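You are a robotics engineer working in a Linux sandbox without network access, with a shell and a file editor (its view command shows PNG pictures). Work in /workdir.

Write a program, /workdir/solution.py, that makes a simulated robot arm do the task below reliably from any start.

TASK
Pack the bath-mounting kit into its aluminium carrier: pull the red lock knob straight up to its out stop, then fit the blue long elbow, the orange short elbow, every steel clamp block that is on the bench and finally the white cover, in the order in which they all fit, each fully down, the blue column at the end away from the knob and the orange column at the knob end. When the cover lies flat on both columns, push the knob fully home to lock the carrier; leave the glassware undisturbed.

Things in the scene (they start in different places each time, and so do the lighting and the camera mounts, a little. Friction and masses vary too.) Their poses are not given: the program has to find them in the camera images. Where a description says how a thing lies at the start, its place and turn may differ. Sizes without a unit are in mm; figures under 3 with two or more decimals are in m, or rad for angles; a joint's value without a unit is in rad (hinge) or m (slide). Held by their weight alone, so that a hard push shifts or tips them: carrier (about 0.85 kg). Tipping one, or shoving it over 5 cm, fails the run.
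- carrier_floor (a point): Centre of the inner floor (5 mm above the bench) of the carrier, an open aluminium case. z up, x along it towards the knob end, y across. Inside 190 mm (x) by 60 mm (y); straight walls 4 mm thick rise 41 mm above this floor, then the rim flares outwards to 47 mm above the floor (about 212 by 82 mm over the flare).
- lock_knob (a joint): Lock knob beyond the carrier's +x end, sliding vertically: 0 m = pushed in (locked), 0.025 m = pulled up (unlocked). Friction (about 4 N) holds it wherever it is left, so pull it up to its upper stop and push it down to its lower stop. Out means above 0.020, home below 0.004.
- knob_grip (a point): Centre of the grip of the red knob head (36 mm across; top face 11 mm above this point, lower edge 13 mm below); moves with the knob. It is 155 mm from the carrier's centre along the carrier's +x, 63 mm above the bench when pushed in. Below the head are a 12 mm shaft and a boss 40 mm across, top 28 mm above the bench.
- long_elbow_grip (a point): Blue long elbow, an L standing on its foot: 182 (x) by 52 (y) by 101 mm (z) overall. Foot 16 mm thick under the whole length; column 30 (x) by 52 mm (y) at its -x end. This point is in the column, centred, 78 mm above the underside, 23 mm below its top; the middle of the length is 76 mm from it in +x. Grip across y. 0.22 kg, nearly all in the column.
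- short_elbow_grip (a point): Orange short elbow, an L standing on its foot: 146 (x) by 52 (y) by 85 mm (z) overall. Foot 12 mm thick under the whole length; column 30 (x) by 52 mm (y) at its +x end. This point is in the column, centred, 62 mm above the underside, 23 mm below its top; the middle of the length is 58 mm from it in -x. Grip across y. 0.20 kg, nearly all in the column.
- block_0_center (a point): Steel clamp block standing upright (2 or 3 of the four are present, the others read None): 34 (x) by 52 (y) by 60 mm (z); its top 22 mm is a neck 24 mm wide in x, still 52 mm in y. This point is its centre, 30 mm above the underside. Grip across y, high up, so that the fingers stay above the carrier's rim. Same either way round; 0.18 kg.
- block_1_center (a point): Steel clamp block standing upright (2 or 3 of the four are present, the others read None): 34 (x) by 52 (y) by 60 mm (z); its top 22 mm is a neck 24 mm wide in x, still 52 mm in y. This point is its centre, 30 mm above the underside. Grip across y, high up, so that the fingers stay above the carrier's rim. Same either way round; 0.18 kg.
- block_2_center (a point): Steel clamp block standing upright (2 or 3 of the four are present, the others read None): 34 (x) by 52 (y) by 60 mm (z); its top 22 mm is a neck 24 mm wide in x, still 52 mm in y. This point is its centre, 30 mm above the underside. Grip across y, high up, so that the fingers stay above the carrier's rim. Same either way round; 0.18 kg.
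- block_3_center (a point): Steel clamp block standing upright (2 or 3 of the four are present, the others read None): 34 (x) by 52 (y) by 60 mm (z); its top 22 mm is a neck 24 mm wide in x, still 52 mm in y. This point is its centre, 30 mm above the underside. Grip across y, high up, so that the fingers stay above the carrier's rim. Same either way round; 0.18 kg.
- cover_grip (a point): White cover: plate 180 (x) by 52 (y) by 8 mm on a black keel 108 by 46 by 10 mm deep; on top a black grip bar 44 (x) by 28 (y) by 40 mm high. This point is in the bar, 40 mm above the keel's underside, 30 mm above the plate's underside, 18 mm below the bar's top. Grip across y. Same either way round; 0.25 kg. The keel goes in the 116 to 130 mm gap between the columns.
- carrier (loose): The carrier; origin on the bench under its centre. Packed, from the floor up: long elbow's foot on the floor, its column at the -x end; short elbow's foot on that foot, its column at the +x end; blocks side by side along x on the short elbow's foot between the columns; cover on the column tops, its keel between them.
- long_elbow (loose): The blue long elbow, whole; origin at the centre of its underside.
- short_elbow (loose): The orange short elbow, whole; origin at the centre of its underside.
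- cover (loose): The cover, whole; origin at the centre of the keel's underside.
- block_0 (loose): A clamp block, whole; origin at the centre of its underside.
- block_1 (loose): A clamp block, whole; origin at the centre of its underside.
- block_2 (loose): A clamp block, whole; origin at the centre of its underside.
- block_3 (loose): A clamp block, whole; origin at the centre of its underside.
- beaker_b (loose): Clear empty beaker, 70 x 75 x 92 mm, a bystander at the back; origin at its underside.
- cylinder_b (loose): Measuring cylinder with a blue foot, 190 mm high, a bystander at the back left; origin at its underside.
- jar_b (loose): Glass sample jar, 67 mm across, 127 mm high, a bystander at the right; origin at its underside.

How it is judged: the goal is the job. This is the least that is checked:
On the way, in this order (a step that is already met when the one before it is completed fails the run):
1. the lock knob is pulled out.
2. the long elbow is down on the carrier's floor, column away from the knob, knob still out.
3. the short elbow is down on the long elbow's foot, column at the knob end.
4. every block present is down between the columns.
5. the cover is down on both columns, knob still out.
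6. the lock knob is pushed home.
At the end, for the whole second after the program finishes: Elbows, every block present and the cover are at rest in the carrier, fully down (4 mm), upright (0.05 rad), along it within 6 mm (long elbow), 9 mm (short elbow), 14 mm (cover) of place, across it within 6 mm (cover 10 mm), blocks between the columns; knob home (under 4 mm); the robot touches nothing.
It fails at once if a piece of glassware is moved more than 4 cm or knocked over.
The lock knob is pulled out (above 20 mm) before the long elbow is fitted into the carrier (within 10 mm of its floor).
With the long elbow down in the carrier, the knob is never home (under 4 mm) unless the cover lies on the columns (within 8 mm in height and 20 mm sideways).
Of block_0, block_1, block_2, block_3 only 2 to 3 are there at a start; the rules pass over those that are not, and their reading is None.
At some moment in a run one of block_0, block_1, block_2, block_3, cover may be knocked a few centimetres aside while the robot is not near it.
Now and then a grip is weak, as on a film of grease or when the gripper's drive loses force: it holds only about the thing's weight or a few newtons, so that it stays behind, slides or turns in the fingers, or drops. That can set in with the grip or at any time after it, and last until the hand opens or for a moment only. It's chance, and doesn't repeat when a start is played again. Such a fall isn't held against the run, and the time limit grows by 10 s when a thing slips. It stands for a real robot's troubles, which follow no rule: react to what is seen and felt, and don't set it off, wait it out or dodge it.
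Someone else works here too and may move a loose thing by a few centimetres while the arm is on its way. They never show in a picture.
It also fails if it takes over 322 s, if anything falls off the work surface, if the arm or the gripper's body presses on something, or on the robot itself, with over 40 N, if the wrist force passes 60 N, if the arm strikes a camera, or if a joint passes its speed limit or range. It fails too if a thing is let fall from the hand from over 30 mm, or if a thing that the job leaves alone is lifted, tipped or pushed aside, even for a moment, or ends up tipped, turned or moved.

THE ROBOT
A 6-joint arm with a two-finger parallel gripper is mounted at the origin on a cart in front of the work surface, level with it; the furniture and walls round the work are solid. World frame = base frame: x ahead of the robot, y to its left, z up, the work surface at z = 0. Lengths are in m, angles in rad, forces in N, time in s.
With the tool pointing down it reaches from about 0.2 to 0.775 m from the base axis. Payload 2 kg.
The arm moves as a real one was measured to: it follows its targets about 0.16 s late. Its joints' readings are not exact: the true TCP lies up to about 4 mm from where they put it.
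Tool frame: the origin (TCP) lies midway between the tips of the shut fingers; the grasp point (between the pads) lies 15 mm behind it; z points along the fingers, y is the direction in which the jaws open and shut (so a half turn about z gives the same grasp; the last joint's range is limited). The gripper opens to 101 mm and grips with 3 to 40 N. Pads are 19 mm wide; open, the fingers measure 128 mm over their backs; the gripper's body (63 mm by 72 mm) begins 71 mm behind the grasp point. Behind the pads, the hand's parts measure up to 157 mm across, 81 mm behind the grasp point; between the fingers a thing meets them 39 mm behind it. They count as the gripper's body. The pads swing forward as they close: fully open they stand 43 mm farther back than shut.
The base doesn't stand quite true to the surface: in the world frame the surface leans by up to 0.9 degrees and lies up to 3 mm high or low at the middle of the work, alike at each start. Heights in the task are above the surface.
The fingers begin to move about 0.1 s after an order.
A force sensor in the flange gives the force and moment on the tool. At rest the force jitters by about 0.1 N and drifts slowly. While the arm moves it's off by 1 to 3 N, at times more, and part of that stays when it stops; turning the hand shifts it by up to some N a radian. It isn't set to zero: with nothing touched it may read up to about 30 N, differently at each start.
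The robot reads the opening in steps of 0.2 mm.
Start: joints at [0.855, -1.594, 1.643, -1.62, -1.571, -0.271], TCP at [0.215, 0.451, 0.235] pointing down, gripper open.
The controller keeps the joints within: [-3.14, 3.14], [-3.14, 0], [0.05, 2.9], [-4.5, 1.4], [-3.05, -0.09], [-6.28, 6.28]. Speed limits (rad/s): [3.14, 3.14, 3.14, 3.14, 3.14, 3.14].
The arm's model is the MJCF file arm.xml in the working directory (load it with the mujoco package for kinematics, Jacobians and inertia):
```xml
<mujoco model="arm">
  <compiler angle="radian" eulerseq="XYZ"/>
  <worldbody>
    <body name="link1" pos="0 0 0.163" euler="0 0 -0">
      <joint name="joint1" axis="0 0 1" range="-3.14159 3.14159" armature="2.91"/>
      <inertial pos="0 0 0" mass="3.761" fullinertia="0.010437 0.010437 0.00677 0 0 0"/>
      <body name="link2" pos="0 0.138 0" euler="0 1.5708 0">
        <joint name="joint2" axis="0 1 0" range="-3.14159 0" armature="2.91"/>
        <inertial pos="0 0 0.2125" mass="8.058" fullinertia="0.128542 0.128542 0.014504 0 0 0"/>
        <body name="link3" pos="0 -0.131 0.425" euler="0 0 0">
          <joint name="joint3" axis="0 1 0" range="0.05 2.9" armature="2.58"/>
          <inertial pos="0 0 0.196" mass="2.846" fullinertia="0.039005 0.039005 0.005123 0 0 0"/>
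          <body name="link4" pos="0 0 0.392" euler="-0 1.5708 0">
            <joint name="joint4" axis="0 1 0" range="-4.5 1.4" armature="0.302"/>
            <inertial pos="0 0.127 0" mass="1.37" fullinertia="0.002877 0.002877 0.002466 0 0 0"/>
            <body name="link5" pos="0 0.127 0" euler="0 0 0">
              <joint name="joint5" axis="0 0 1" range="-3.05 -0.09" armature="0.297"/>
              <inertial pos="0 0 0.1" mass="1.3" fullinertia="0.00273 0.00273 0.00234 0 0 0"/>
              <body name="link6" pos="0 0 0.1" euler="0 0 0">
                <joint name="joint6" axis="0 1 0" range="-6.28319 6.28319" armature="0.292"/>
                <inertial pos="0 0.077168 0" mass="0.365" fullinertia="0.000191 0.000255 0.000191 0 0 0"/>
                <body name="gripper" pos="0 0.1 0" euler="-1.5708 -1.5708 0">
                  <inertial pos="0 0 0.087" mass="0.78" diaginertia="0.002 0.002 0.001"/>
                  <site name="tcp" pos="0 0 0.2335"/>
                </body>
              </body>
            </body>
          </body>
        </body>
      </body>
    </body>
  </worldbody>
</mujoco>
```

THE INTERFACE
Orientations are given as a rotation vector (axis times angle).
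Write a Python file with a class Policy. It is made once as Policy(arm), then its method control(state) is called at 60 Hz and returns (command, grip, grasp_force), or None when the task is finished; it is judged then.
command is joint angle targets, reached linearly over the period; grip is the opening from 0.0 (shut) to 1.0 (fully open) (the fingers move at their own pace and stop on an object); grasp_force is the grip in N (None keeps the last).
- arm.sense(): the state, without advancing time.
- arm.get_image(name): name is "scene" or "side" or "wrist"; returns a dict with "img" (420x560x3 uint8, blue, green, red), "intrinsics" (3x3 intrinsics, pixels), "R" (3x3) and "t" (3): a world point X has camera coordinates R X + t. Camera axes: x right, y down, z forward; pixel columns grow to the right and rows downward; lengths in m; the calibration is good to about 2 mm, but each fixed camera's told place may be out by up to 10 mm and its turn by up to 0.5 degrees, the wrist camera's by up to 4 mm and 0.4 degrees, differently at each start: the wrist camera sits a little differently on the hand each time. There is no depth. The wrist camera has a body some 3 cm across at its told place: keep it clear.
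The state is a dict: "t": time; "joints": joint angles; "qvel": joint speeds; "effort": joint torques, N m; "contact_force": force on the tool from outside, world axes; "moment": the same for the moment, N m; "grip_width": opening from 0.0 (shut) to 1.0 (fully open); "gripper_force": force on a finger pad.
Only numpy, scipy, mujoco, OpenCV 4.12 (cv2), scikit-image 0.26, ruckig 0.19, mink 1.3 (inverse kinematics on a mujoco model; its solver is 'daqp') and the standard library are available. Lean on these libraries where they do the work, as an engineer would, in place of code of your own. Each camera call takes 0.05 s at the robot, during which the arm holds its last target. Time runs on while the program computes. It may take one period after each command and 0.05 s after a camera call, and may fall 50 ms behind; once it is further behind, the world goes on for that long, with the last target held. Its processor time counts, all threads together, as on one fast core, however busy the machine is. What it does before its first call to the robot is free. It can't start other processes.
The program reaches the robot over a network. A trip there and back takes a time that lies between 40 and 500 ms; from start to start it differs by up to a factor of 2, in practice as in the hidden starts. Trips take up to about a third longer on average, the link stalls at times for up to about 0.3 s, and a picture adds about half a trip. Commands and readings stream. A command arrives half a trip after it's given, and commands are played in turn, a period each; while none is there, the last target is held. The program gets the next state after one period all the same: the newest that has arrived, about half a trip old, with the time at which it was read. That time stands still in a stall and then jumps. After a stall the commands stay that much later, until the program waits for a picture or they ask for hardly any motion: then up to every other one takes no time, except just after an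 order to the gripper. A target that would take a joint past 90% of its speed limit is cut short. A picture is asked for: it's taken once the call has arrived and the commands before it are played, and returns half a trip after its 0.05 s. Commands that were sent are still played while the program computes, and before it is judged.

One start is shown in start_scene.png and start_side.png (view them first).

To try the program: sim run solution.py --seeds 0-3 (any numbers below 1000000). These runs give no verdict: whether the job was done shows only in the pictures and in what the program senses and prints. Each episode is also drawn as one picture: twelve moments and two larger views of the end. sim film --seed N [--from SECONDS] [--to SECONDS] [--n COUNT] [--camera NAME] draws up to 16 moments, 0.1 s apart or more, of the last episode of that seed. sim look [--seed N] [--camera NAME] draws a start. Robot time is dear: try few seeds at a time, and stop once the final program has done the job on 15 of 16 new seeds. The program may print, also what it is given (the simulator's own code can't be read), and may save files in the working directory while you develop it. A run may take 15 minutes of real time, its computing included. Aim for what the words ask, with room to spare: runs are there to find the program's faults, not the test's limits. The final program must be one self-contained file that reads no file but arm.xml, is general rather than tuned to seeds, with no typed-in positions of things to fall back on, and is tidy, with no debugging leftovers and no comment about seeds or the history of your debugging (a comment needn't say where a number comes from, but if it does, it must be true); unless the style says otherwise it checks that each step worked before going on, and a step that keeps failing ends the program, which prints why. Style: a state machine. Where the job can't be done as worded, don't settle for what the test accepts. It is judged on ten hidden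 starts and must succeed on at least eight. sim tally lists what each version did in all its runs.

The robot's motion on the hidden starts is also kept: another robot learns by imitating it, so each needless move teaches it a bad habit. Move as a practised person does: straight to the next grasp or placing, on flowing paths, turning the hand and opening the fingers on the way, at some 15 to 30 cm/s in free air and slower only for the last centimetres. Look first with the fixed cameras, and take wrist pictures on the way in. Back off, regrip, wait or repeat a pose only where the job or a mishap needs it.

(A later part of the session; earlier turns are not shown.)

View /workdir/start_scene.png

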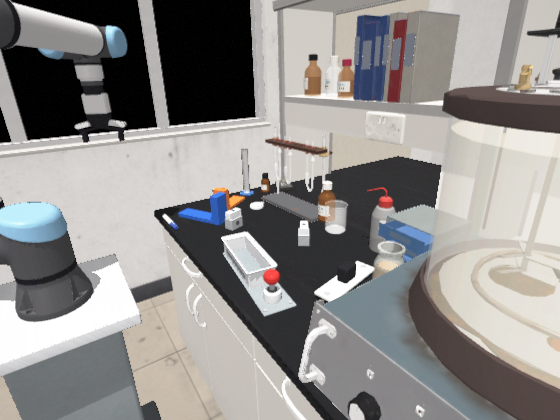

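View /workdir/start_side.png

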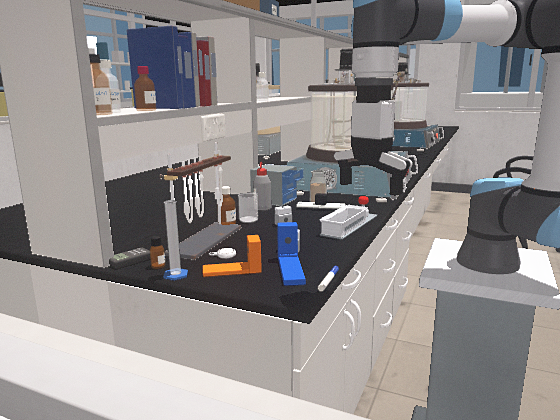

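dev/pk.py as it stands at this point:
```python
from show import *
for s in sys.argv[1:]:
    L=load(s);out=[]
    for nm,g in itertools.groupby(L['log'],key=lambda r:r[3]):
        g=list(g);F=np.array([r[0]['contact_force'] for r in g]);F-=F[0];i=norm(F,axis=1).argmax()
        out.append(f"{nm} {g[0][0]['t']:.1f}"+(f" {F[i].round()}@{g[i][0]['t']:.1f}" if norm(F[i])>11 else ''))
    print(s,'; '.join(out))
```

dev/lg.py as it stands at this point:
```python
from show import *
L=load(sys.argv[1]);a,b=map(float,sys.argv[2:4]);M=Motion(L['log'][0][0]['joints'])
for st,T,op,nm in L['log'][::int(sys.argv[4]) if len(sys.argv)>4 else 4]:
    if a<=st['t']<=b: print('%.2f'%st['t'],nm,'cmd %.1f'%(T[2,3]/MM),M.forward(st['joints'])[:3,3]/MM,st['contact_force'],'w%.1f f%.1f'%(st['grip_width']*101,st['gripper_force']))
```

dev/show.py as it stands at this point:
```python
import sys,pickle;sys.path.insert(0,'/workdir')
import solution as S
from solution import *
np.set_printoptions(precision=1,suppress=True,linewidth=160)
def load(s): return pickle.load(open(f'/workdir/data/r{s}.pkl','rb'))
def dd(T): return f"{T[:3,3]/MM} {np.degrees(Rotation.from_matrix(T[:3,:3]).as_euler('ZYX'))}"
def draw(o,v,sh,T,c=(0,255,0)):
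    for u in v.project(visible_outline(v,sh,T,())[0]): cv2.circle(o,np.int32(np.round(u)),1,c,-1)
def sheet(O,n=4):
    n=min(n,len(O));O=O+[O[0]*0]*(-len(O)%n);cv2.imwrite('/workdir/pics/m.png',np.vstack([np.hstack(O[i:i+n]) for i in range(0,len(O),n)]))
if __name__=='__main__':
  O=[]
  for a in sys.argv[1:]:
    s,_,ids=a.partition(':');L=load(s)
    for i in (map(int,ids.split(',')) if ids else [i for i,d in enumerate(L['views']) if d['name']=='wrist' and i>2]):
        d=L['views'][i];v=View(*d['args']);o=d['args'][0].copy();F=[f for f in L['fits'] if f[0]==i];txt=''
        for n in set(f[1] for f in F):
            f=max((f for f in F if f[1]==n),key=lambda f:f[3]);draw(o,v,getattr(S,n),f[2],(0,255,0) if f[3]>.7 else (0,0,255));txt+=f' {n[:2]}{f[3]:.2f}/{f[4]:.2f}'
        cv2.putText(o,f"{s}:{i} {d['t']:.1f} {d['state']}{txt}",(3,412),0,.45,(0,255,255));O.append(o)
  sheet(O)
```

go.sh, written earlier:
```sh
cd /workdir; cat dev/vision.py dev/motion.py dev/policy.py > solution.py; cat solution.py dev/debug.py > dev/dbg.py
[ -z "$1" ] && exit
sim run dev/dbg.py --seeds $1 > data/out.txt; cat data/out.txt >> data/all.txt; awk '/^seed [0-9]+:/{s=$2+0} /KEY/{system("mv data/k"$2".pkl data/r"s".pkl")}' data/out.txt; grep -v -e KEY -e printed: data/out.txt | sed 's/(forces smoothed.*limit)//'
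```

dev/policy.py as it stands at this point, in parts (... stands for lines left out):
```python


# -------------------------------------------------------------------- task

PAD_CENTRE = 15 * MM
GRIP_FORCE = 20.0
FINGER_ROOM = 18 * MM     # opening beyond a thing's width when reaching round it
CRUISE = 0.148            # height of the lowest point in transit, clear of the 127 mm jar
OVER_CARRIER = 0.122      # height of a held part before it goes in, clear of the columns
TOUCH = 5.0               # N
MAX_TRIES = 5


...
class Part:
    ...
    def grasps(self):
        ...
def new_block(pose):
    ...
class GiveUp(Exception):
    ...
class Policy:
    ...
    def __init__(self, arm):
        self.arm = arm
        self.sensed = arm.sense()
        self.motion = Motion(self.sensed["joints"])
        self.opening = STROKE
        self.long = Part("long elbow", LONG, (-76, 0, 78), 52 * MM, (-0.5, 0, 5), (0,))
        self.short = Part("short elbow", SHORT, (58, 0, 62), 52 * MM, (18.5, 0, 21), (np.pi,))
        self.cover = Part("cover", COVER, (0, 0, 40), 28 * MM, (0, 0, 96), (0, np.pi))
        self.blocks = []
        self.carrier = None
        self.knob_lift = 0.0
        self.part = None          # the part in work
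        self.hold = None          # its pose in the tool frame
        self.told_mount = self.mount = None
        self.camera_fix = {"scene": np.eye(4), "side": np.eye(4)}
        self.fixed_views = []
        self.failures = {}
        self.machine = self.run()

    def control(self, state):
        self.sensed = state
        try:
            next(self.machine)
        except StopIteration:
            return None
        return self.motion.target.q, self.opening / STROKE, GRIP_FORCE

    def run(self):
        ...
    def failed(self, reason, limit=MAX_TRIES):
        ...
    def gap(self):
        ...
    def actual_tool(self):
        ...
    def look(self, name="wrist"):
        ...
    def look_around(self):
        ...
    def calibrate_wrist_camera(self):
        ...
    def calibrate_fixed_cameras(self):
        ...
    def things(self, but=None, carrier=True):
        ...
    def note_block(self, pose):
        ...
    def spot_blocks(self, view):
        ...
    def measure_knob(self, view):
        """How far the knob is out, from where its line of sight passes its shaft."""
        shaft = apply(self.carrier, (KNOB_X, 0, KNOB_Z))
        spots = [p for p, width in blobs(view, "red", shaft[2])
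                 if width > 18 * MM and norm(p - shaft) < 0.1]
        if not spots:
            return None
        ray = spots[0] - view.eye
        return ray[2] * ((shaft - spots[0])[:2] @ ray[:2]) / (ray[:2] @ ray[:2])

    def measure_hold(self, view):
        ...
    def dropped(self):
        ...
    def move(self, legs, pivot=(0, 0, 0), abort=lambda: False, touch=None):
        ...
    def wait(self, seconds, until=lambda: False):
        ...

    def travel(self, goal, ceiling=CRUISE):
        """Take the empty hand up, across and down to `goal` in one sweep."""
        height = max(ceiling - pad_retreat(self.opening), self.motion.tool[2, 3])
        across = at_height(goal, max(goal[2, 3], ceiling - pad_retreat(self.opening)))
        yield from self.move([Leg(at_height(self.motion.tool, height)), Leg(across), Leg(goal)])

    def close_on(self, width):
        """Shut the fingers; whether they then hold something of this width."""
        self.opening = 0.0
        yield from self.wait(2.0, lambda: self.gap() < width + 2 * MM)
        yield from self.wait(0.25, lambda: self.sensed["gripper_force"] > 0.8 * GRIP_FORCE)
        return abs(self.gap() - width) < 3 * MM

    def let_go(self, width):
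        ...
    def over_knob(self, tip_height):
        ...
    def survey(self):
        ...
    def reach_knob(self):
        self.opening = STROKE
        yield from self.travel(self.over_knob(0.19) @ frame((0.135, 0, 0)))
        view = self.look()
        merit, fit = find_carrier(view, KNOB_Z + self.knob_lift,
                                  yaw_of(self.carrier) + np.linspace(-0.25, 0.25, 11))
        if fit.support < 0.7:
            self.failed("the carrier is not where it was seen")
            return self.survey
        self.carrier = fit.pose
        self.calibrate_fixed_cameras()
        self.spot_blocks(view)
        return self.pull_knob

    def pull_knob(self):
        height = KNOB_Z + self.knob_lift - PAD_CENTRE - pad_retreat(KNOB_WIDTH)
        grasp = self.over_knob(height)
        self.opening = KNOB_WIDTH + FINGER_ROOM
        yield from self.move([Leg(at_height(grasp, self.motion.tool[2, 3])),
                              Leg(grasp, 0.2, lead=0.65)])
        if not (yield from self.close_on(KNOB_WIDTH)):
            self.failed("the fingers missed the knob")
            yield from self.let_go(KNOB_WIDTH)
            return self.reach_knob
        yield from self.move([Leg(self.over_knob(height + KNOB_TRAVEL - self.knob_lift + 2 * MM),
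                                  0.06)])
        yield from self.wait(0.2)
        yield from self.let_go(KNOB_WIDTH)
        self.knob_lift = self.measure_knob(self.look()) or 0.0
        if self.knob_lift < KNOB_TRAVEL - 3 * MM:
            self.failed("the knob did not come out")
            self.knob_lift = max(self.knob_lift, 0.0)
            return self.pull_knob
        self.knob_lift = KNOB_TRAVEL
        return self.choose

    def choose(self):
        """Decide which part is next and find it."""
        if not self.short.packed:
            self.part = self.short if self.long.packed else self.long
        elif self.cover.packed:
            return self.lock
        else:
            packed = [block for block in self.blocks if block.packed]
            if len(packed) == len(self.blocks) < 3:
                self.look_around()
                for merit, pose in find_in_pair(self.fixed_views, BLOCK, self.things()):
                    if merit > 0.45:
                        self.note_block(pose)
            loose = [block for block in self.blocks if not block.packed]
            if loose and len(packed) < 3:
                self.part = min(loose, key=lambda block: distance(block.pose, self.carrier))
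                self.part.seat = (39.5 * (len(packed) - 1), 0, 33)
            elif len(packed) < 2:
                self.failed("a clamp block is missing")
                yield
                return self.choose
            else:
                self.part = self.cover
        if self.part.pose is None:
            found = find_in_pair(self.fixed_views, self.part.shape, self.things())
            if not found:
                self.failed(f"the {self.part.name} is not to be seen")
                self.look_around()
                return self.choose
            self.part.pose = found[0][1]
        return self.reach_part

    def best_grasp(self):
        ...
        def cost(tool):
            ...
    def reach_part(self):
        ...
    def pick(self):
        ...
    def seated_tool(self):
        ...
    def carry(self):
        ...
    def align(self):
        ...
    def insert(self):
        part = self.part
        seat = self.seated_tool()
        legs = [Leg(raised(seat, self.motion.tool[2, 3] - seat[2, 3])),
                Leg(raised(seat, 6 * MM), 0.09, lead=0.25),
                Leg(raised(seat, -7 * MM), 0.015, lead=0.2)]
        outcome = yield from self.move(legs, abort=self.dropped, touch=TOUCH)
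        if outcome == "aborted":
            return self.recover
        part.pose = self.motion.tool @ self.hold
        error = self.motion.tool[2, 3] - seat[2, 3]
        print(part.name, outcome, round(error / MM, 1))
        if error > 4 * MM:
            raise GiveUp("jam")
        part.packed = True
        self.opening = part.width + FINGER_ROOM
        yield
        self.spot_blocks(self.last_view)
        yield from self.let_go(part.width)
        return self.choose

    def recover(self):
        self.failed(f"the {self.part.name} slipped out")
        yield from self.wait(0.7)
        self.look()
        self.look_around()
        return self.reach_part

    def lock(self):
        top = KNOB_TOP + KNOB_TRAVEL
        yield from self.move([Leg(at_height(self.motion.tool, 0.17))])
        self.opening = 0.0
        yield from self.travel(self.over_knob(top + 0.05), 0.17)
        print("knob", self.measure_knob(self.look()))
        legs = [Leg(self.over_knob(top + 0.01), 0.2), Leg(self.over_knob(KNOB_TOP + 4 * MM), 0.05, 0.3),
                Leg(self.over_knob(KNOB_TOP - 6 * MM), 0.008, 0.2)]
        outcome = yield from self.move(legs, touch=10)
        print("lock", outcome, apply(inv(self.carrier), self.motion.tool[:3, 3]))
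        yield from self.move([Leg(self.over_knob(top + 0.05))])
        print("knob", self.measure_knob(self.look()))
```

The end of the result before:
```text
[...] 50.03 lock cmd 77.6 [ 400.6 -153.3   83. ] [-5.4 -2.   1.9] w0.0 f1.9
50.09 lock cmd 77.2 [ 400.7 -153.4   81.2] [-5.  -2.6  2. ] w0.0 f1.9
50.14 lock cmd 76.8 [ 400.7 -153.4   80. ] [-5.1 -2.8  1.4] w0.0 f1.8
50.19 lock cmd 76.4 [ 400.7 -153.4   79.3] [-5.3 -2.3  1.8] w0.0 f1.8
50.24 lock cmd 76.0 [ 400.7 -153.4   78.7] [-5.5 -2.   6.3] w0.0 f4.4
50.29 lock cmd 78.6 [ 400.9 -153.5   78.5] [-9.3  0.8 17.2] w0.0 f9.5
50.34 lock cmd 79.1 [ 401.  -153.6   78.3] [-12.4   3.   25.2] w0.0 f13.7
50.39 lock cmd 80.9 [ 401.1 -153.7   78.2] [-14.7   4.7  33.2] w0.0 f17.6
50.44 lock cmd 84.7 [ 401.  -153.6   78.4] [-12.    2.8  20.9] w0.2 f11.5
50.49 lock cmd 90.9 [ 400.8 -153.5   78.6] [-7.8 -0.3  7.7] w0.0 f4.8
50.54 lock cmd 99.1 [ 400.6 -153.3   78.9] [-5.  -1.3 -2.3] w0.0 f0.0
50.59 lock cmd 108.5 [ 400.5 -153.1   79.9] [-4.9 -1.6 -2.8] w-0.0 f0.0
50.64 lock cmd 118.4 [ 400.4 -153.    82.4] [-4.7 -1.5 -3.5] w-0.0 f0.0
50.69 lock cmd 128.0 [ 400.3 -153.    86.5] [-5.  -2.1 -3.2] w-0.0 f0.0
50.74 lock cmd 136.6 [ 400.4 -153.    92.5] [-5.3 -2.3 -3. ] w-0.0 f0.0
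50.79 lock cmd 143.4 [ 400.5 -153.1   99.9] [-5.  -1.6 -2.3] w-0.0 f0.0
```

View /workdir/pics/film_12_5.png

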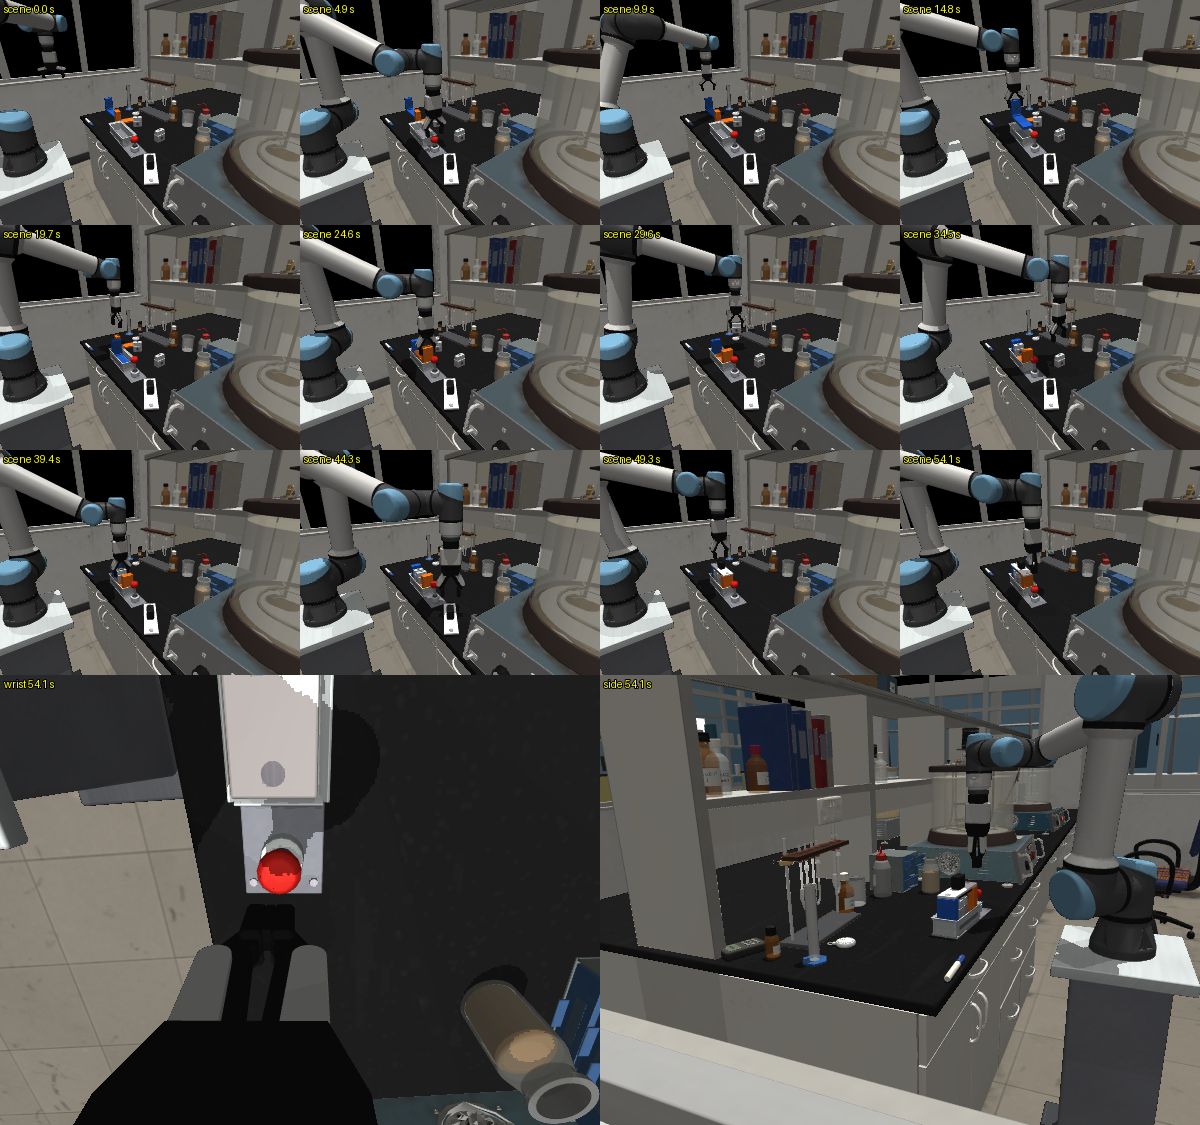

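```bash
cd /workdir; python - <<'E'
s=open('dev/policy.py').read()
s=s.replace("GRIP_FORCE = 20.0\n","FIRM, GENTLE = 20.0, 10.0  # grip, N; a gentle grip slides before anything is pressed hard\n")
s=s.replace("self.opening / STROKE, GRIP_FORCE","self.opening / STROKE, self.squeeze").replace("        self.opening = STROKE\n        self.long","        self.opening, self.squeeze = STROKE, FIRM\n        self.long")
s=s.replace("def close_on(self, width):","def close_on(self, width, squeeze=FIRM):").replace("        self.opening = 0.0\n        yield from self.wait(2.0","        self.opening, self.squeeze = 0.0, squeeze\n        yield from self.wait(2.0").replace("0.8 * GRIP_FORCE","0.7 * squeeze")
s=s.replace("        seat = self.seated_tool()\n","        seat = self.seated_tool()\n        self.squeeze = GENTLE\n").replace("0.015, lead=0.2","0.012, lead=0.2").replace("error > 4 * MM","error > 6 * MM")
a=s.index("    def pull_knob");b=s.index("    def choose")
s=s[:a]+'''    def slide_knob(self, goal, squeeze, touch=None):
        """Grip the knob, slide it a little beyond `goal` and measure how far it came."""
        def grasp(lift):
            return self.over_knob(KNOB_Z + lift - PAD_CENTRE - pad_retreat(KNOB_WIDTH))

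        self.opening = KNOB_WIDTH + FINGER_ROOM
        start = grasp(self.knob_lift)
        yield from self.move([Leg(at_height(start, self.motion.tool[2, 3])),
                              Leg(start, 0.2, lead=0.65)])
        if (yield from self.close_on(KNOB_WIDTH, squeeze)):
            before = self.measure_knob(self.look())
            way = np.sign(goal - self.knob_lift)
            beyond = 4 * MM if touch else 2 * MM
            yield from self.move([Leg(grasp(goal - way * 1 * MM), 0.06),
                                  Leg(grasp(goal + way * beyond), 0.012, lead=0.2)], touch=touch)
            yield from self.wait(0.1)
            yield from self.let_go(KNOB_WIDTH)
            self.knob_lift += np.nan_to_num(self.measure_knob(self.look()) - before)
        else:
            yield from self.let_go(KNOB_WIDTH)

    def pull_knob(self):
        yield from self.slide_knob(KNOB_TRAVEL, FIRM)
        if self.knob_lift < KNOB_TRAVEL - 2 * MM:
            self.failed("the knob did not come out")
            return self.pull_knob
        self.knob_lift = KNOB_TRAVEL
        return self.choose

'''+s[b:]
s=s.replace("        if not spots:\n            return None","        if not spots:\n            return np.nan")
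s=s[:s.index("    def lock(")]+'''    def lock(self):
        self.opening = KNOB_WIDTH + FINGER_ROOM
        yield from self.travel(self.over_knob(0.135), 0.14)
        self.look()
        yield from self.slide_knob(0.0, GENTLE, touch=10)
'''
open('dev/policy.py','w').write(s)
E
bash dev/go.sh 6-13 | grep -v -e drawn -e "carrier survey"; python dev/pk.py 6 7
```

```text
seed 6: ran (24.72 s, 1.33 s of it while the program computed)
  peaks : {'wrist_N': 22.43, 'joint_speed': 0.61}; upsets: ['block_0 knocked at 21.1 s']
      carrier reach_knob [ 419.3 -105.5    2.8] [-92.3  -0.1   0. ]
      knob -17.2
      knob 7.4
      v7 hold long elbow 1.00 0.55 [-0.3 -0.  -0.6] [-0.1  0.   0.1]
    long elbow touched 1.9
      v9 hold short elbow 1.00 0.60 [-0.6 -0.1  0.8] [-0.1  0.1 -0.1]
    short elbow touched 45.8
    Stopped jam
seed 7: ran (23.57 s, 1.23 s of it while the program computed)
  peaks : {'wrist_N': 21.04, 'joint_speed': 0.85}
      carrier reach_knob [470.1 -67.1   2.1] [-95.3  -0.1   0. ]
      knob -18.8
      knob 5.8
      v7 hold long elbow 1.00 0.55 [ 0.9 -0.2  0.9] [ 0.1 -0.5 -0. ]
    long elbow touched 1.5
      v9 hold short elbow 1.00 0.61 [-0.6 -0.1  0.2] [-0.1  0.5 -0.1]
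    short elbow touched 45.6
    Stopped jam
seed 8: ran (62.01 s, 3.07 s of it while the program computed)
  peaks : {'wrist_N': 23.16, 'joint_speed': 0.58}; upsets: ['long_elbow was moved 16 mm at 8.6 s', 'cover knocked at 16.1 s']
      carrier reach_knob [422.9 -13.9   1.3] [-83.9  -0.1   0. ]
      knob 2.7
      knob 27.7
    11.0 s: the long elbow slipped out
      v11 hold long elbow 1.00 0.59 [-0.3 -0.5 -4.8] [-0.   0.7 -0.1]
    long elbow touched 1.5
      v13 hold short elbow 1.00 0.61 [-0.5  0.5 -0.2] [0.1 1.  0.1]
    short elbow touched 2.7
      v15 hold clamp block 0.92 0.56 [ 0.3  0.  -0.9] [ 0.  -0.3 -0. ]
    clamp block touched 2.2
      v17 hold clamp block 0.66 0.56 [-0.  -0.2  0.6] [ 0.  -0.6 -0. ]
    clamp block touched 0.1
      v21 hold clamp block 0.64 0.56 [0.  0.  0.4] [-0. -0. -0.]
    clamp block touched -1.3
      v23 hold cover 0.84 0.43 [ 0.   0.2 -2.3] [0.1 1.4 0. ]
    cover touched 0.7
      knob 26.5
      knob 2.8
seed 9: ran (23.96 s, 1.27 s of it while the program computed)
  peaks : {'wrist_N': 23.16, 'joint_speed': 0.7}; upsets: ['long_elbow was moved 22 mm at 8.6 s']
      carrier reach_knob [455.5  14.3   1.7] [-84.    0.2  -0. ]
      knob -1.1
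      knob 23.8
      v7 hold long elbow 1.00 0.55 [-0.1  0.   0.7] [-0.  -0.1  0.1]
    long elbow touched 0.6
      v9 hold short elbow 1.00 0.61 [ 0.1  0.1 -0.9] [-0.1  0.5 -0. ]
    short elbow touched 31.0
    Stopped jam
seed 10: ran (58.47 s, 3.53 s of it while the program computed)
  peaks : {'wrist_N': 23.55, 'joint_speed': 0.61}; upsets: ['block_3 knocked at 16.7 s']
      carrier reach_knob [491.3  57.6   2.4] [-96.9  -0.3   0.1]
      knob 1.9
      knob 26.9
      v7 hold long elbow 1.00 0.57 [ 0.2 -0.1  0.3] [-0.1 -0.3  0.1]
    long elbow touched 0.6
      v9 hold short elbow 1.00 0.61 [ 0.3 -0.2  0.2] [-0.2 -0.2 -0.1]
      carrier align [490.8  57.5   2.4] [-96.7  -0.3   0.1]
    short elbow touched 1.9
      v11 hold clamp block 0.91 0.56 [ 0.9 -0.3 -1.3] [ 0.  -0.3 -0. ]
    clamp block touched 1.5
    36.3 s: the clamp block slipped out
      v17 hold clamp block 0.87 0.57 [ 0.6  0.3 -1. ] [-0.1 -0.5  0. ]
    clamp block touched 2.5
      v21 hold cover 0.88 0.42 [ 0.4 -0.2  0.1] [ 0.1 -0.1 -0. ]
    cover touched 0.7
      knob 26.2
      knob 2.8
seed 11: ran (58.07 s, 3.76 s of it while the program computed)
  peaks : {'wrist_N': 26.44, 'joint_speed': 0.85}; upsets: ['cover knocked at 24.0 s']
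      carrier reach_knob [428.4 -13.4   2. ] [-99.4  -0.    0. ]
      knob 2.0
      knob 27.0
      v7 hold long elbow 1.00 0.56 [-0.1  0.1 -1.1] [ 0.4  0.2 -0.1]
    long elbow touched 0.7
      v9 hold short elbow 0.97 0.62 [-0.8 -0.3  0.1] [ 0.2  0.2 -0.1]
    short elbow touched 2.2
    26.1 s: the clamp block slipped out
      v15 hold clamp block 0.91 0.58 [ 0.5  0.  -1.7] [ 0.  -0.4 -0. ]
    clamp block touched 1.8
      v19 hold clamp block 0.83 0.58 [-0.3 -0.1 -1.2] [ 0.   0.7 -0. ]
    clamp block touched 0.3
      v23 hold cover 0.85 0.43 [-0.4  0.  -0.8] [ 0.1 -0.7 -0. ]
    cover touched 1.4
      knob 27.9
      knob 4.7
seed 12: ran (24.47 s, 1.18 s of it while the program computed)
  peaks : {'wrist_N': 24.33, 'joint_speed': 0.72}; upsets: ['block_0 knocked at 15.6 s']
      carrier reach_knob [463.3 -84.6   3. ] [-96.6   0.   -0. ]
      knob -5.1
      knob 19.7
      v7 hold long elbow 1.00 0.55 [-0.3 -0.2 -0.4] [ 0.   0.5 -0. ]
    long elbow touched 0.9
      v9 hold short elbow 1.00 0.59 [ 0.1  0.  -0.5] [-0.1  0.4 -0.1]
    short elbow touched 27.6
    Stopped jam
seed 13: stopped at 52.25 s: the force at the wrist passed 60 N (52.25 s, 4.22 s of it while the program computed)
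  peaks : {'wrist_N': 65.69, 'joint_speed': 0.7}; upsets: ['long_elbow was moved 32 mm at 1.9 s', 'block_0 knocked at 49.9 s']
      carrier reach_knob [436.6 -88.    2.7] [-94.7  -0.    0.1]
      knob 4.3
      knob 29.2
      v7 hold long elbow 1.00 0.55 [ 0.1 -0.1  0.4] [ 0.1 -0.1 -0. ]
    long elbow touched 0.6
      v9 hold short elbow 1.00 0.61 [ 0.2  0.  -0.4] [-0.2  0.3 -0.1]
    short elbow touched 2.9
      v11 hold clamp block 0.64 0.57 [-0.8 -0.   0.2] [ 0.   0.1 -0. ]
      carrier align [436.5 -91.    2.8] [-94.4  -0.    0.1]
    clamp block touched -1.0
      v13 hold clamp block 0.58 0.57 [ 0.7 -0.   0.1] [ 0.  -0.4 -0. ]
      carrier align [436.5 -88.1   2.8] [-94.4  -0.1   0.1]
    clamp block touched 1.4
      v15 hold clamp block 0.64 0.57 [-2.   0.6 -1. ] [0.  3.3 0.1]
    clamp block touched 2.2
    47.9 s: the cover is not where it was seen
    48.3 s: the cover is not to be seen
8 run
6 reach_knob 0.0; pull_knob 3.1; reach_part 6.8; pick 10.3; carry 11.7 [  5.   1. -21.]@12.5; insert 14.3 [-4.  6. 15.]@16.5; reach_part 16.7; pick 18.8; carry 20.3 [  1.  -3. -18.]@21.0; insert 22.0
7 reach_knob 0.0; pull_knob 3.1; reach_part 6.7; pick 8.7; carry 10.1; insert 12.4 [-4.  4. 12.]@14.8; reach_part 15.0; pick 17.1; carry 18.6; insert 21.0
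```

```bash
cd /workdir; python dev/pk.py 13; python dev/lg.py 8 10 11.2 4;python dev/lg.py 10 35.2 36.5 4; python dev/show.py 6:3,9 7:3 9:3 12:3 8:7 10:13 11:11; sim film --seed 13 --from 45 --to 52.3 --n 8
```

View /workdir/pics/m.png

```text
10.01 pick cmd 54.9 [411.1 174.7  60.1] [-0.3  0.9  3.4] w69.9 f0.0
10.08 pick cmd 54.9 [411.2 174.7  57. ] [-0.8  0.5  4.3] w69.9 f0.0
10.15 pick cmd 54.9 [411.2 174.7  55.8] [-0.2  0.3  3.8] w62.8 f0.0
10.22 pick cmd 54.9 [411.2 174.7  55.2] [-0.3  0.3  4.3] w54.4 f0.0
10.28 carry cmd 55.0 [411.4 174.8  55.2] [-2.2  0.4 10.9] w51.7 f21.3
10.35 carry cmd 56.4 [411.4 174.8  55.2] [-2.9  0.1 12.3] w51.7 f21.4
10.42 carry cmd 61.0 [411.4 174.8  55.2] [-3.2  0.3 12. ] w51.7 f21.4
10.48 carry cmd 69.9 [411.3 174.8  55.2] [-0.1  0.2  3. ] w51.9 f12.1
10.55 carry cmd 83.2 [411.2 174.7  56.1] [-0.2  0.5  2.8] w51.9 f9.6
10.62 carry cmd 99.9 [411.1 174.7  59.3] [0.5 0.3 2.9] w51.9 f9.3
10.68 carry cmd 118.3 [411.  174.7  64.8] [-0.3  0.6  2.7] w51.9 f9.2
10.75 carry cmd 137.0 [411.1 174.7  76. ] [-0.1  0.9  2.1] w51.9 f7.8
10.82 carry cmd 155.5 [411.3 174.8  89.8] [-0.8  0.6  2.4] w51.7 f9.1
10.89 carry cmd 171.7 [411.7 174.8 108.3] [-0.6  0.6  3.4] w41.7 f0.0
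10.95 carry cmd 182.0 [411.9 174.8 123.8] [-0.8  0.9  3.9] w30.5 f0.0
11.02 carry cmd 187.3 [412.  174.8 141.8] [0.3 1.3 4.1] w17.4 f0.0
11.02 carry cmd 189.1 [412.  174.8 141.8] [0.3 1.3 4.1] w17.4 f0.0
11.02 recover cmd 189.1 [412.  174.8 141.8] [0.3 1.3 4.1] w17.4 f0.0
11.02 recover cmd 189.1 [412.  174.8 141.8] [0.3 1.3 4.1] w17.4 f0.0
35.26 pick cmd 30.1 [711.9 -92.8  31. ] [6.5 7.8 4.8] w67.0 f0.0
35.33 pick cmd 30.1 [711.9 -92.8  30.5] [6.4 7.9 5. ] w58.7 f0.0
35.39 carry cmd 30.1 [712.  -92.9  30.4] [7.4 6.9 5.7] w51.7 f22.9
35.45 carry cmd 30.7 [712.1 -92.9  30.5] [5.2 7.8 8.1] w51.7 f23.7
35.52 carry cmd 33.5 [712.1 -92.9  30.5] [5.1 8.  8.6] w51.7 f23.8
35.58 carry cmd 40.2 [712.1 -92.9  30.3] [5.8 7.5 5.5] w51.9 f7.4
35.66 carry cmd 51.3 [712.  -92.8  30.4] [6.4 7.5 4.3] w52.1 f4.7
35.72 carry cmd 66.5 [711.9 -92.8  31.1] [6.3 7.7 4.3] w52.1 f4.4
35.78 carry cmd 84.3 [711.8 -92.8  33.9] [7.  7.6 3.3] w52.1 f4.0
35.86 carry cmd 102.9 [711.8 -92.8  40.9] [6.7 7.2 3.5] w51.9 f3.9
35.92 carry cmd 121.5 [711.8 -92.8  49.6] [6.2 7.6 3. ] w51.9 f4.4
35.98 carry cmd 138.6 [711.9 -92.8  63.1] [6.2 7.7 4.3] w49.1 f0.0
36.06 carry cmd 150.6 [712.2 -92.9  81.4] [6.9 7.7 4.7] w35.2 f0.0
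36.12 carry cmd 157.0 [712.4 -93.   99.1] [6.2 7.3 5.5] w22.1 f0.0
36.19 carry cmd 159.9 [712.3 -92.9 116.8] [6.6 8.8 5.9] w8.6 f0.0
36.26 carry cmd 160.3 [711.6 -92.3 132.8] [6.1 7.5 6.4] w0.2 f0.0
36.33 recover cmd 160.3 [709.9 -91.2 144.9] [6.4 7.8 6.5] w0.0 f0.0
36.39 recover cmd 160.3 [707.8 -89.8 152.7] [7.3 8.2 5.2] w-0.0 f0.0
36.46 recover cmd 160.3 [706.3 -88.7 157.1] [6.8 7.4 5. ] w-0.0 f0.0
picture: /workdir/pics/part_0_13.png
Traceback (most recent call last):
  File "/workdir/dev/pk.py", line 3, in <module>
    L=load(s);out=[]
  File "/workdir/dev/show.py", line 5, in load
    def load(s): return pickle.load(open(f'/workdir/data/r{s}.pkl','rb'))
                                    ~~~~^^^^^^^^^^^^^^^^^^^^^^^^^^^^^^^^
FileNotFoundError: [Errno 2] No such file or directory: '/workdir/data/r13.pkl'
```

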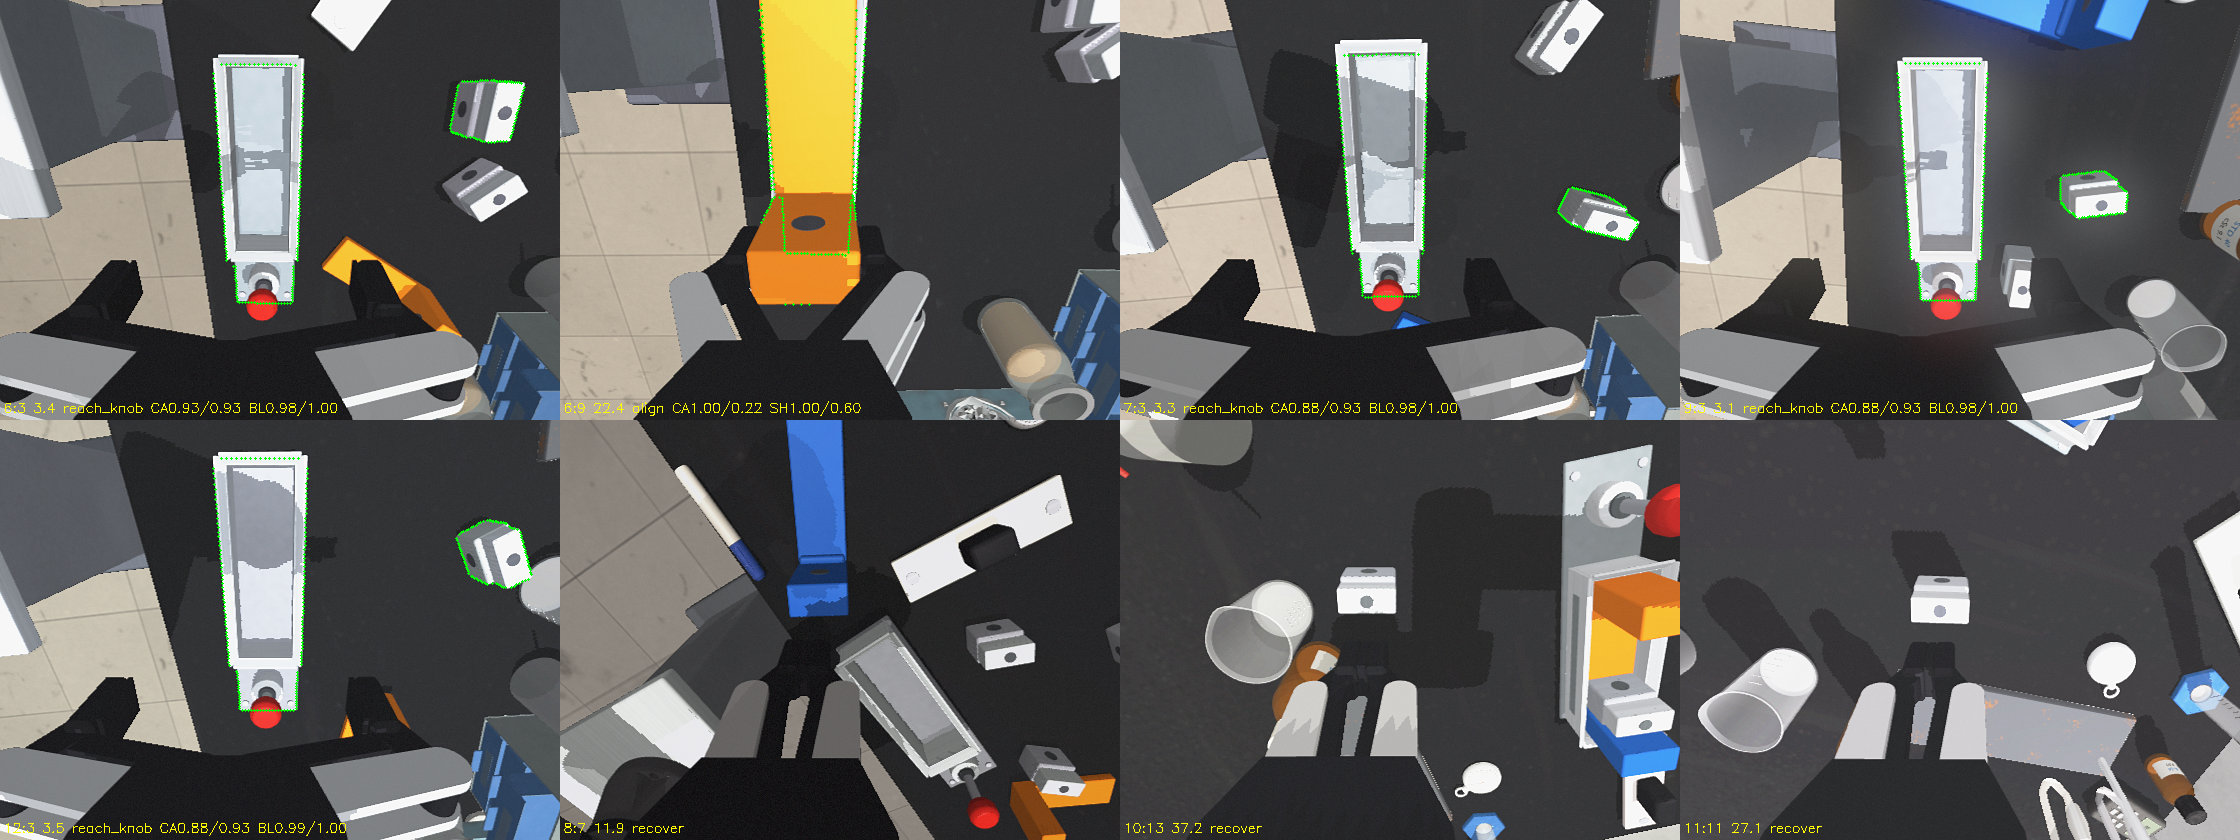

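View /workdir/pics/part_0_13.png

```bash
cd /workdir; a=$(sim look --seed 13 | cut -d' ' -f2); b=$(sim look --seed 13 --camera side| cut -d' ' -f2); python -c "
import cv2,numpy as np
cv2.imwrite('pics/m.png',cv2.resize(np.hstack([cv2.imread('$a')[120:,100:480],cv2.imread('$b')[120:,100:480]]),None,fx=2,fy=2))"
```

View /workdir/pics/m.png

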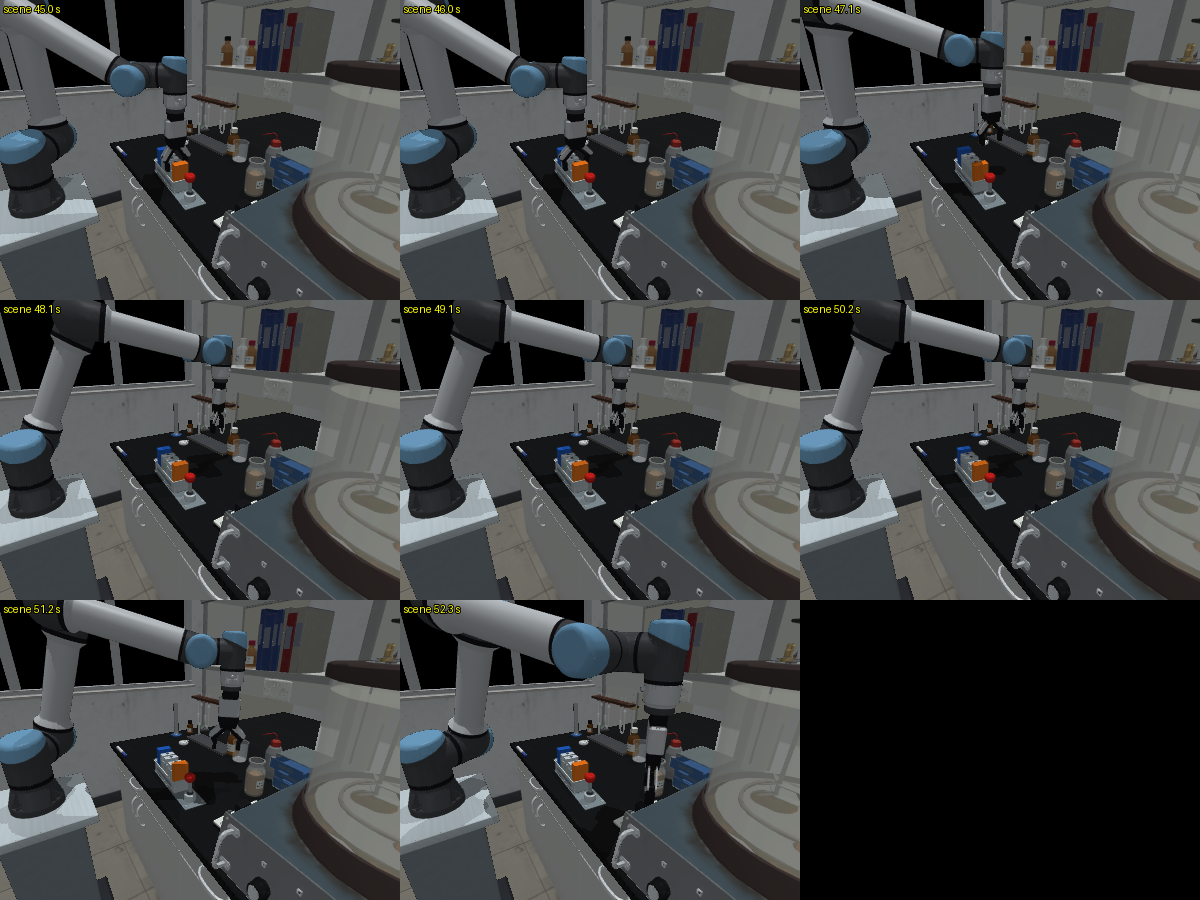

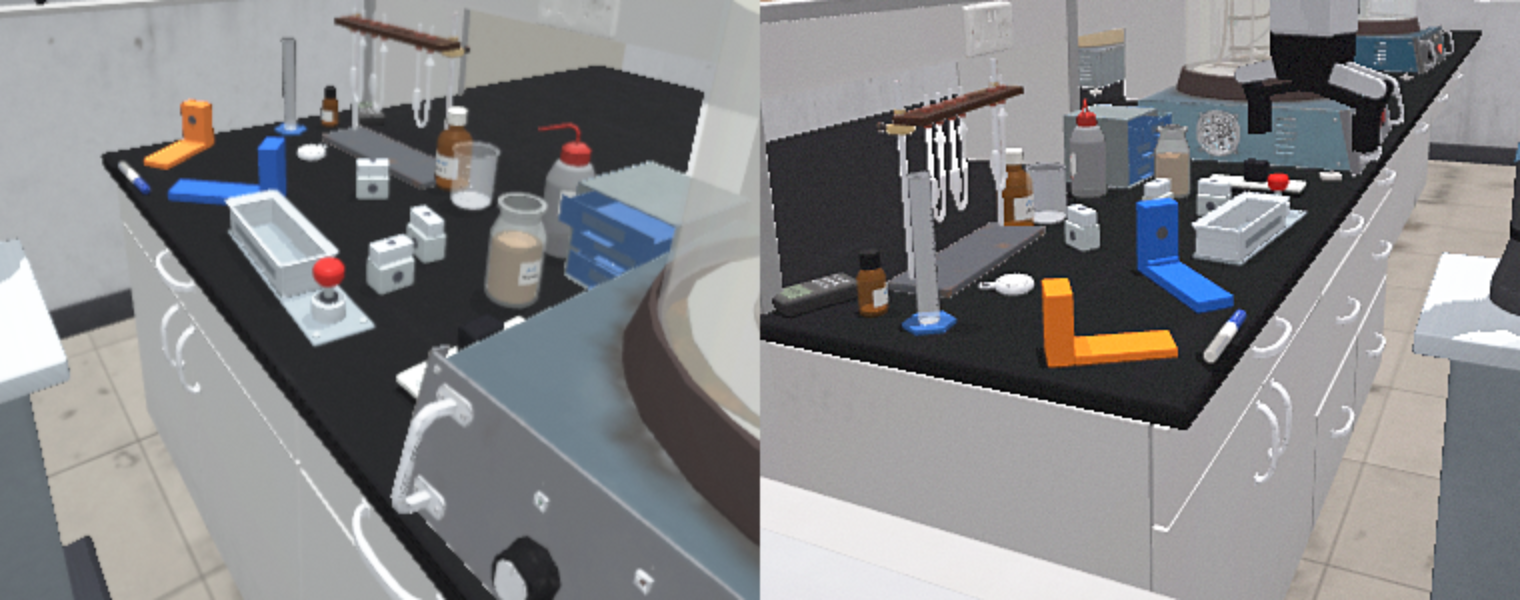

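```bash
cd /workdir; cat > dev/t9.py <<'E'
from show import *
O=[]
for s,i in ((6,3),(7,3),(9,3),(4,10)):
    L=load(s);d=L['views'][i];v=View(*d['args'])
    F=[f for f in L['fits'] if f[0]==i and f[1]=='CARRIER']
    for f in F: print(s,dd(f[5]),'->',dd(f[2]),round(f[3],2))
    T=F[-1][5];p,o,sg,_=visible_outline(v,CARRIER,T,[(KNOB,T)]);off,fd=find_edges(v.channel('pale'),v.project(p),unit((o@v.R.T)[:,:2]),sg,8)
    e=abs(o@T[:3,0])>.5;print(off[e],apply(inv(T),p)[e,0]/MM)
    c=np.int32(v.project(apply(T,[-.1,0,.05])));x,y=c[0]-60,max(c[1]-40,0);im=cv2.resize(d['args'][0][y:y+80,x:x+120],None,fx=4,fy=4,interpolation=0)
    for u in v.project(visible_outline(v,CARRIER,F[-1][2],())[0]): cv2.circle(im,np.int32((u-(x,y)+.5)*4),1,(0,0,255),-1)
    O.append(im)
sheet(O)
v0,v1=[View(*load(8)['views'][i]['args']) for i in (0,1)]
E
python dev/t9.py
```

View /workdir/pics/m.png

```text
6 [ 432.8 -102.5    0. ] [-97.4   0.    0. ] -> [ 431.3 -105.3   -0.3] [-96.4   0.    0. ] 0.23
6 [ 409.6 -101.2    0. ] [-88.8   0.    0. ] -> [ 408.4 -104.6   -0.9] [-88.5   0.   -0. ] 0.24
6 [ 425.1 -101.7    0. ] [-94.5   0.    0. ] -> [ 419.4 -102.6    2.5] [-92.3  -0.1  -0. ] 0.93
6 [ 417.4 -101.3    0. ] [-91.7   0.    0. ] -> [ 419.3 -105.5    2.8] [-92.3  -0.1   0. ] 0.89
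[ 0.   0.1  0.4  0.4  0.4  0.4  5.  -7.5 -1.  -5.  -5.  -5.  -5.  -5.1 -5.1 -5.2 -5.7 -5.6 -5.3 -5.4 -5.4 -5.6 -8.5 -2.5] [ 197.   197.   197.   197.   197.   197.  -105.1 -105.1 -105.1 -105.1 -105.1 -105.1 -105.1 -105.1 -105.1 -105.1 -105.1 -105.1 -105.1 -105.1 -105.1 -105.1
 -105.1  104.9]
7 [486.3 -64.3   0. ] [-101.4    0.     0. ] -> [486.7 -67.9  -0.1] [-101.   -0.    0.] 0.16
7 [463.3 -61.5   0. ] [-92.8   0.    0. ] -> [464.2 -66.1  -2.4] [-92.7  -0.    0. ] 0.32
7 [478.7 -63.    0. ] [-98.5   0.    0. ] -> [470.7 -66.8  -1.8] [-95.7   0.   -0.1] 0.46
7 [471.  -62.1   0. ] [-95.6   0.    0. ] -> [470.1 -67.1   2.1] [-95.3  -0.1   0. ] 0.88
[ 0.4  0.4  0.5  0.5  0.6  0.6 -7.5 -7.5 -7.9 -6.9 -6.7 -6.4 -6.5 -6.8 -6.7 -6.2 -6.2 -6.8 -6.2 -6.1 -6.2 -7.7 -7.5 -2.1] [ 197.   197.   197.   197.   197.   197.  -105.1 -105.1 -105.1 -105.1 -105.1 -105.1 -105.1 -105.1 -105.1 -105.1 -105.1 -105.1 -105.1 -105.1 -105.1 -105.1
 -105.1  104.9]
9 [461.3  11.3   0. ] [-86.2   0.    0. ] -> [456.2   8.5   2.3] [-84.   -0.1   0.1] 0.78
9 [445.9   9.6   0. ] [-80.5   0.    0. ] -> [456.2   8.5   2.3] [-84.   -0.1   0.1] 0.78
9 [469.1  11.7   0. ] [-89.1   0.    0. ] -> [467.7  10.4  -1.2] [-87.9  -0.    0. ] 0.2
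9 [453.6  10.6   0. ] [-83.3   0.    0. ] -> [455.5  14.3   1.7] [-84.    0.2  -0. ] 0.88
[-2.1 -2.1 -1.7 -1.6 -1.6 -1.6  6.7 -7.5 -8.5 -7.8 -3.4 -7.7 -8.5 -8.5 -3.5 -7.5 -7.5 -8.5 -7.5 -3.9 -8.5 -7.5 -7.7 -4.2] [ 197.   197.   197.   197.   197.   197.  -105.1 -105.1 -105.1 -105.1 -105.1 -105.1 -105.1 -105.1 -105.1 -105.1 -105.1 -105.1 -105.1 -105.1 -105.1 -105.1
 -105.1  104.9]
4 [421.3   3.6   1.1] [-97.9  -0.1   0. ] -> [421.6   0.3   1.2] [-97.9  -0.1   0. ] 0.9
[-3.8 -3.3 -4.9 -3.1 -4.6 -4.7 -4.4 -3.9 -3.8 -4.8 -3.5 -3.  -4.7 -4.3 -3.9 -4.2 -4.2 -3.5 -0.8 -2.7] [-104.1 -104.1 -104.1 -104.1 -104.1 -104.1 -104.1 -104.1 -104.1 -104.1 -104.1 -104.1 -104.1 -104.1 -104.1 -104.1 -104.1 -104.1 -105.1  104.8]
```

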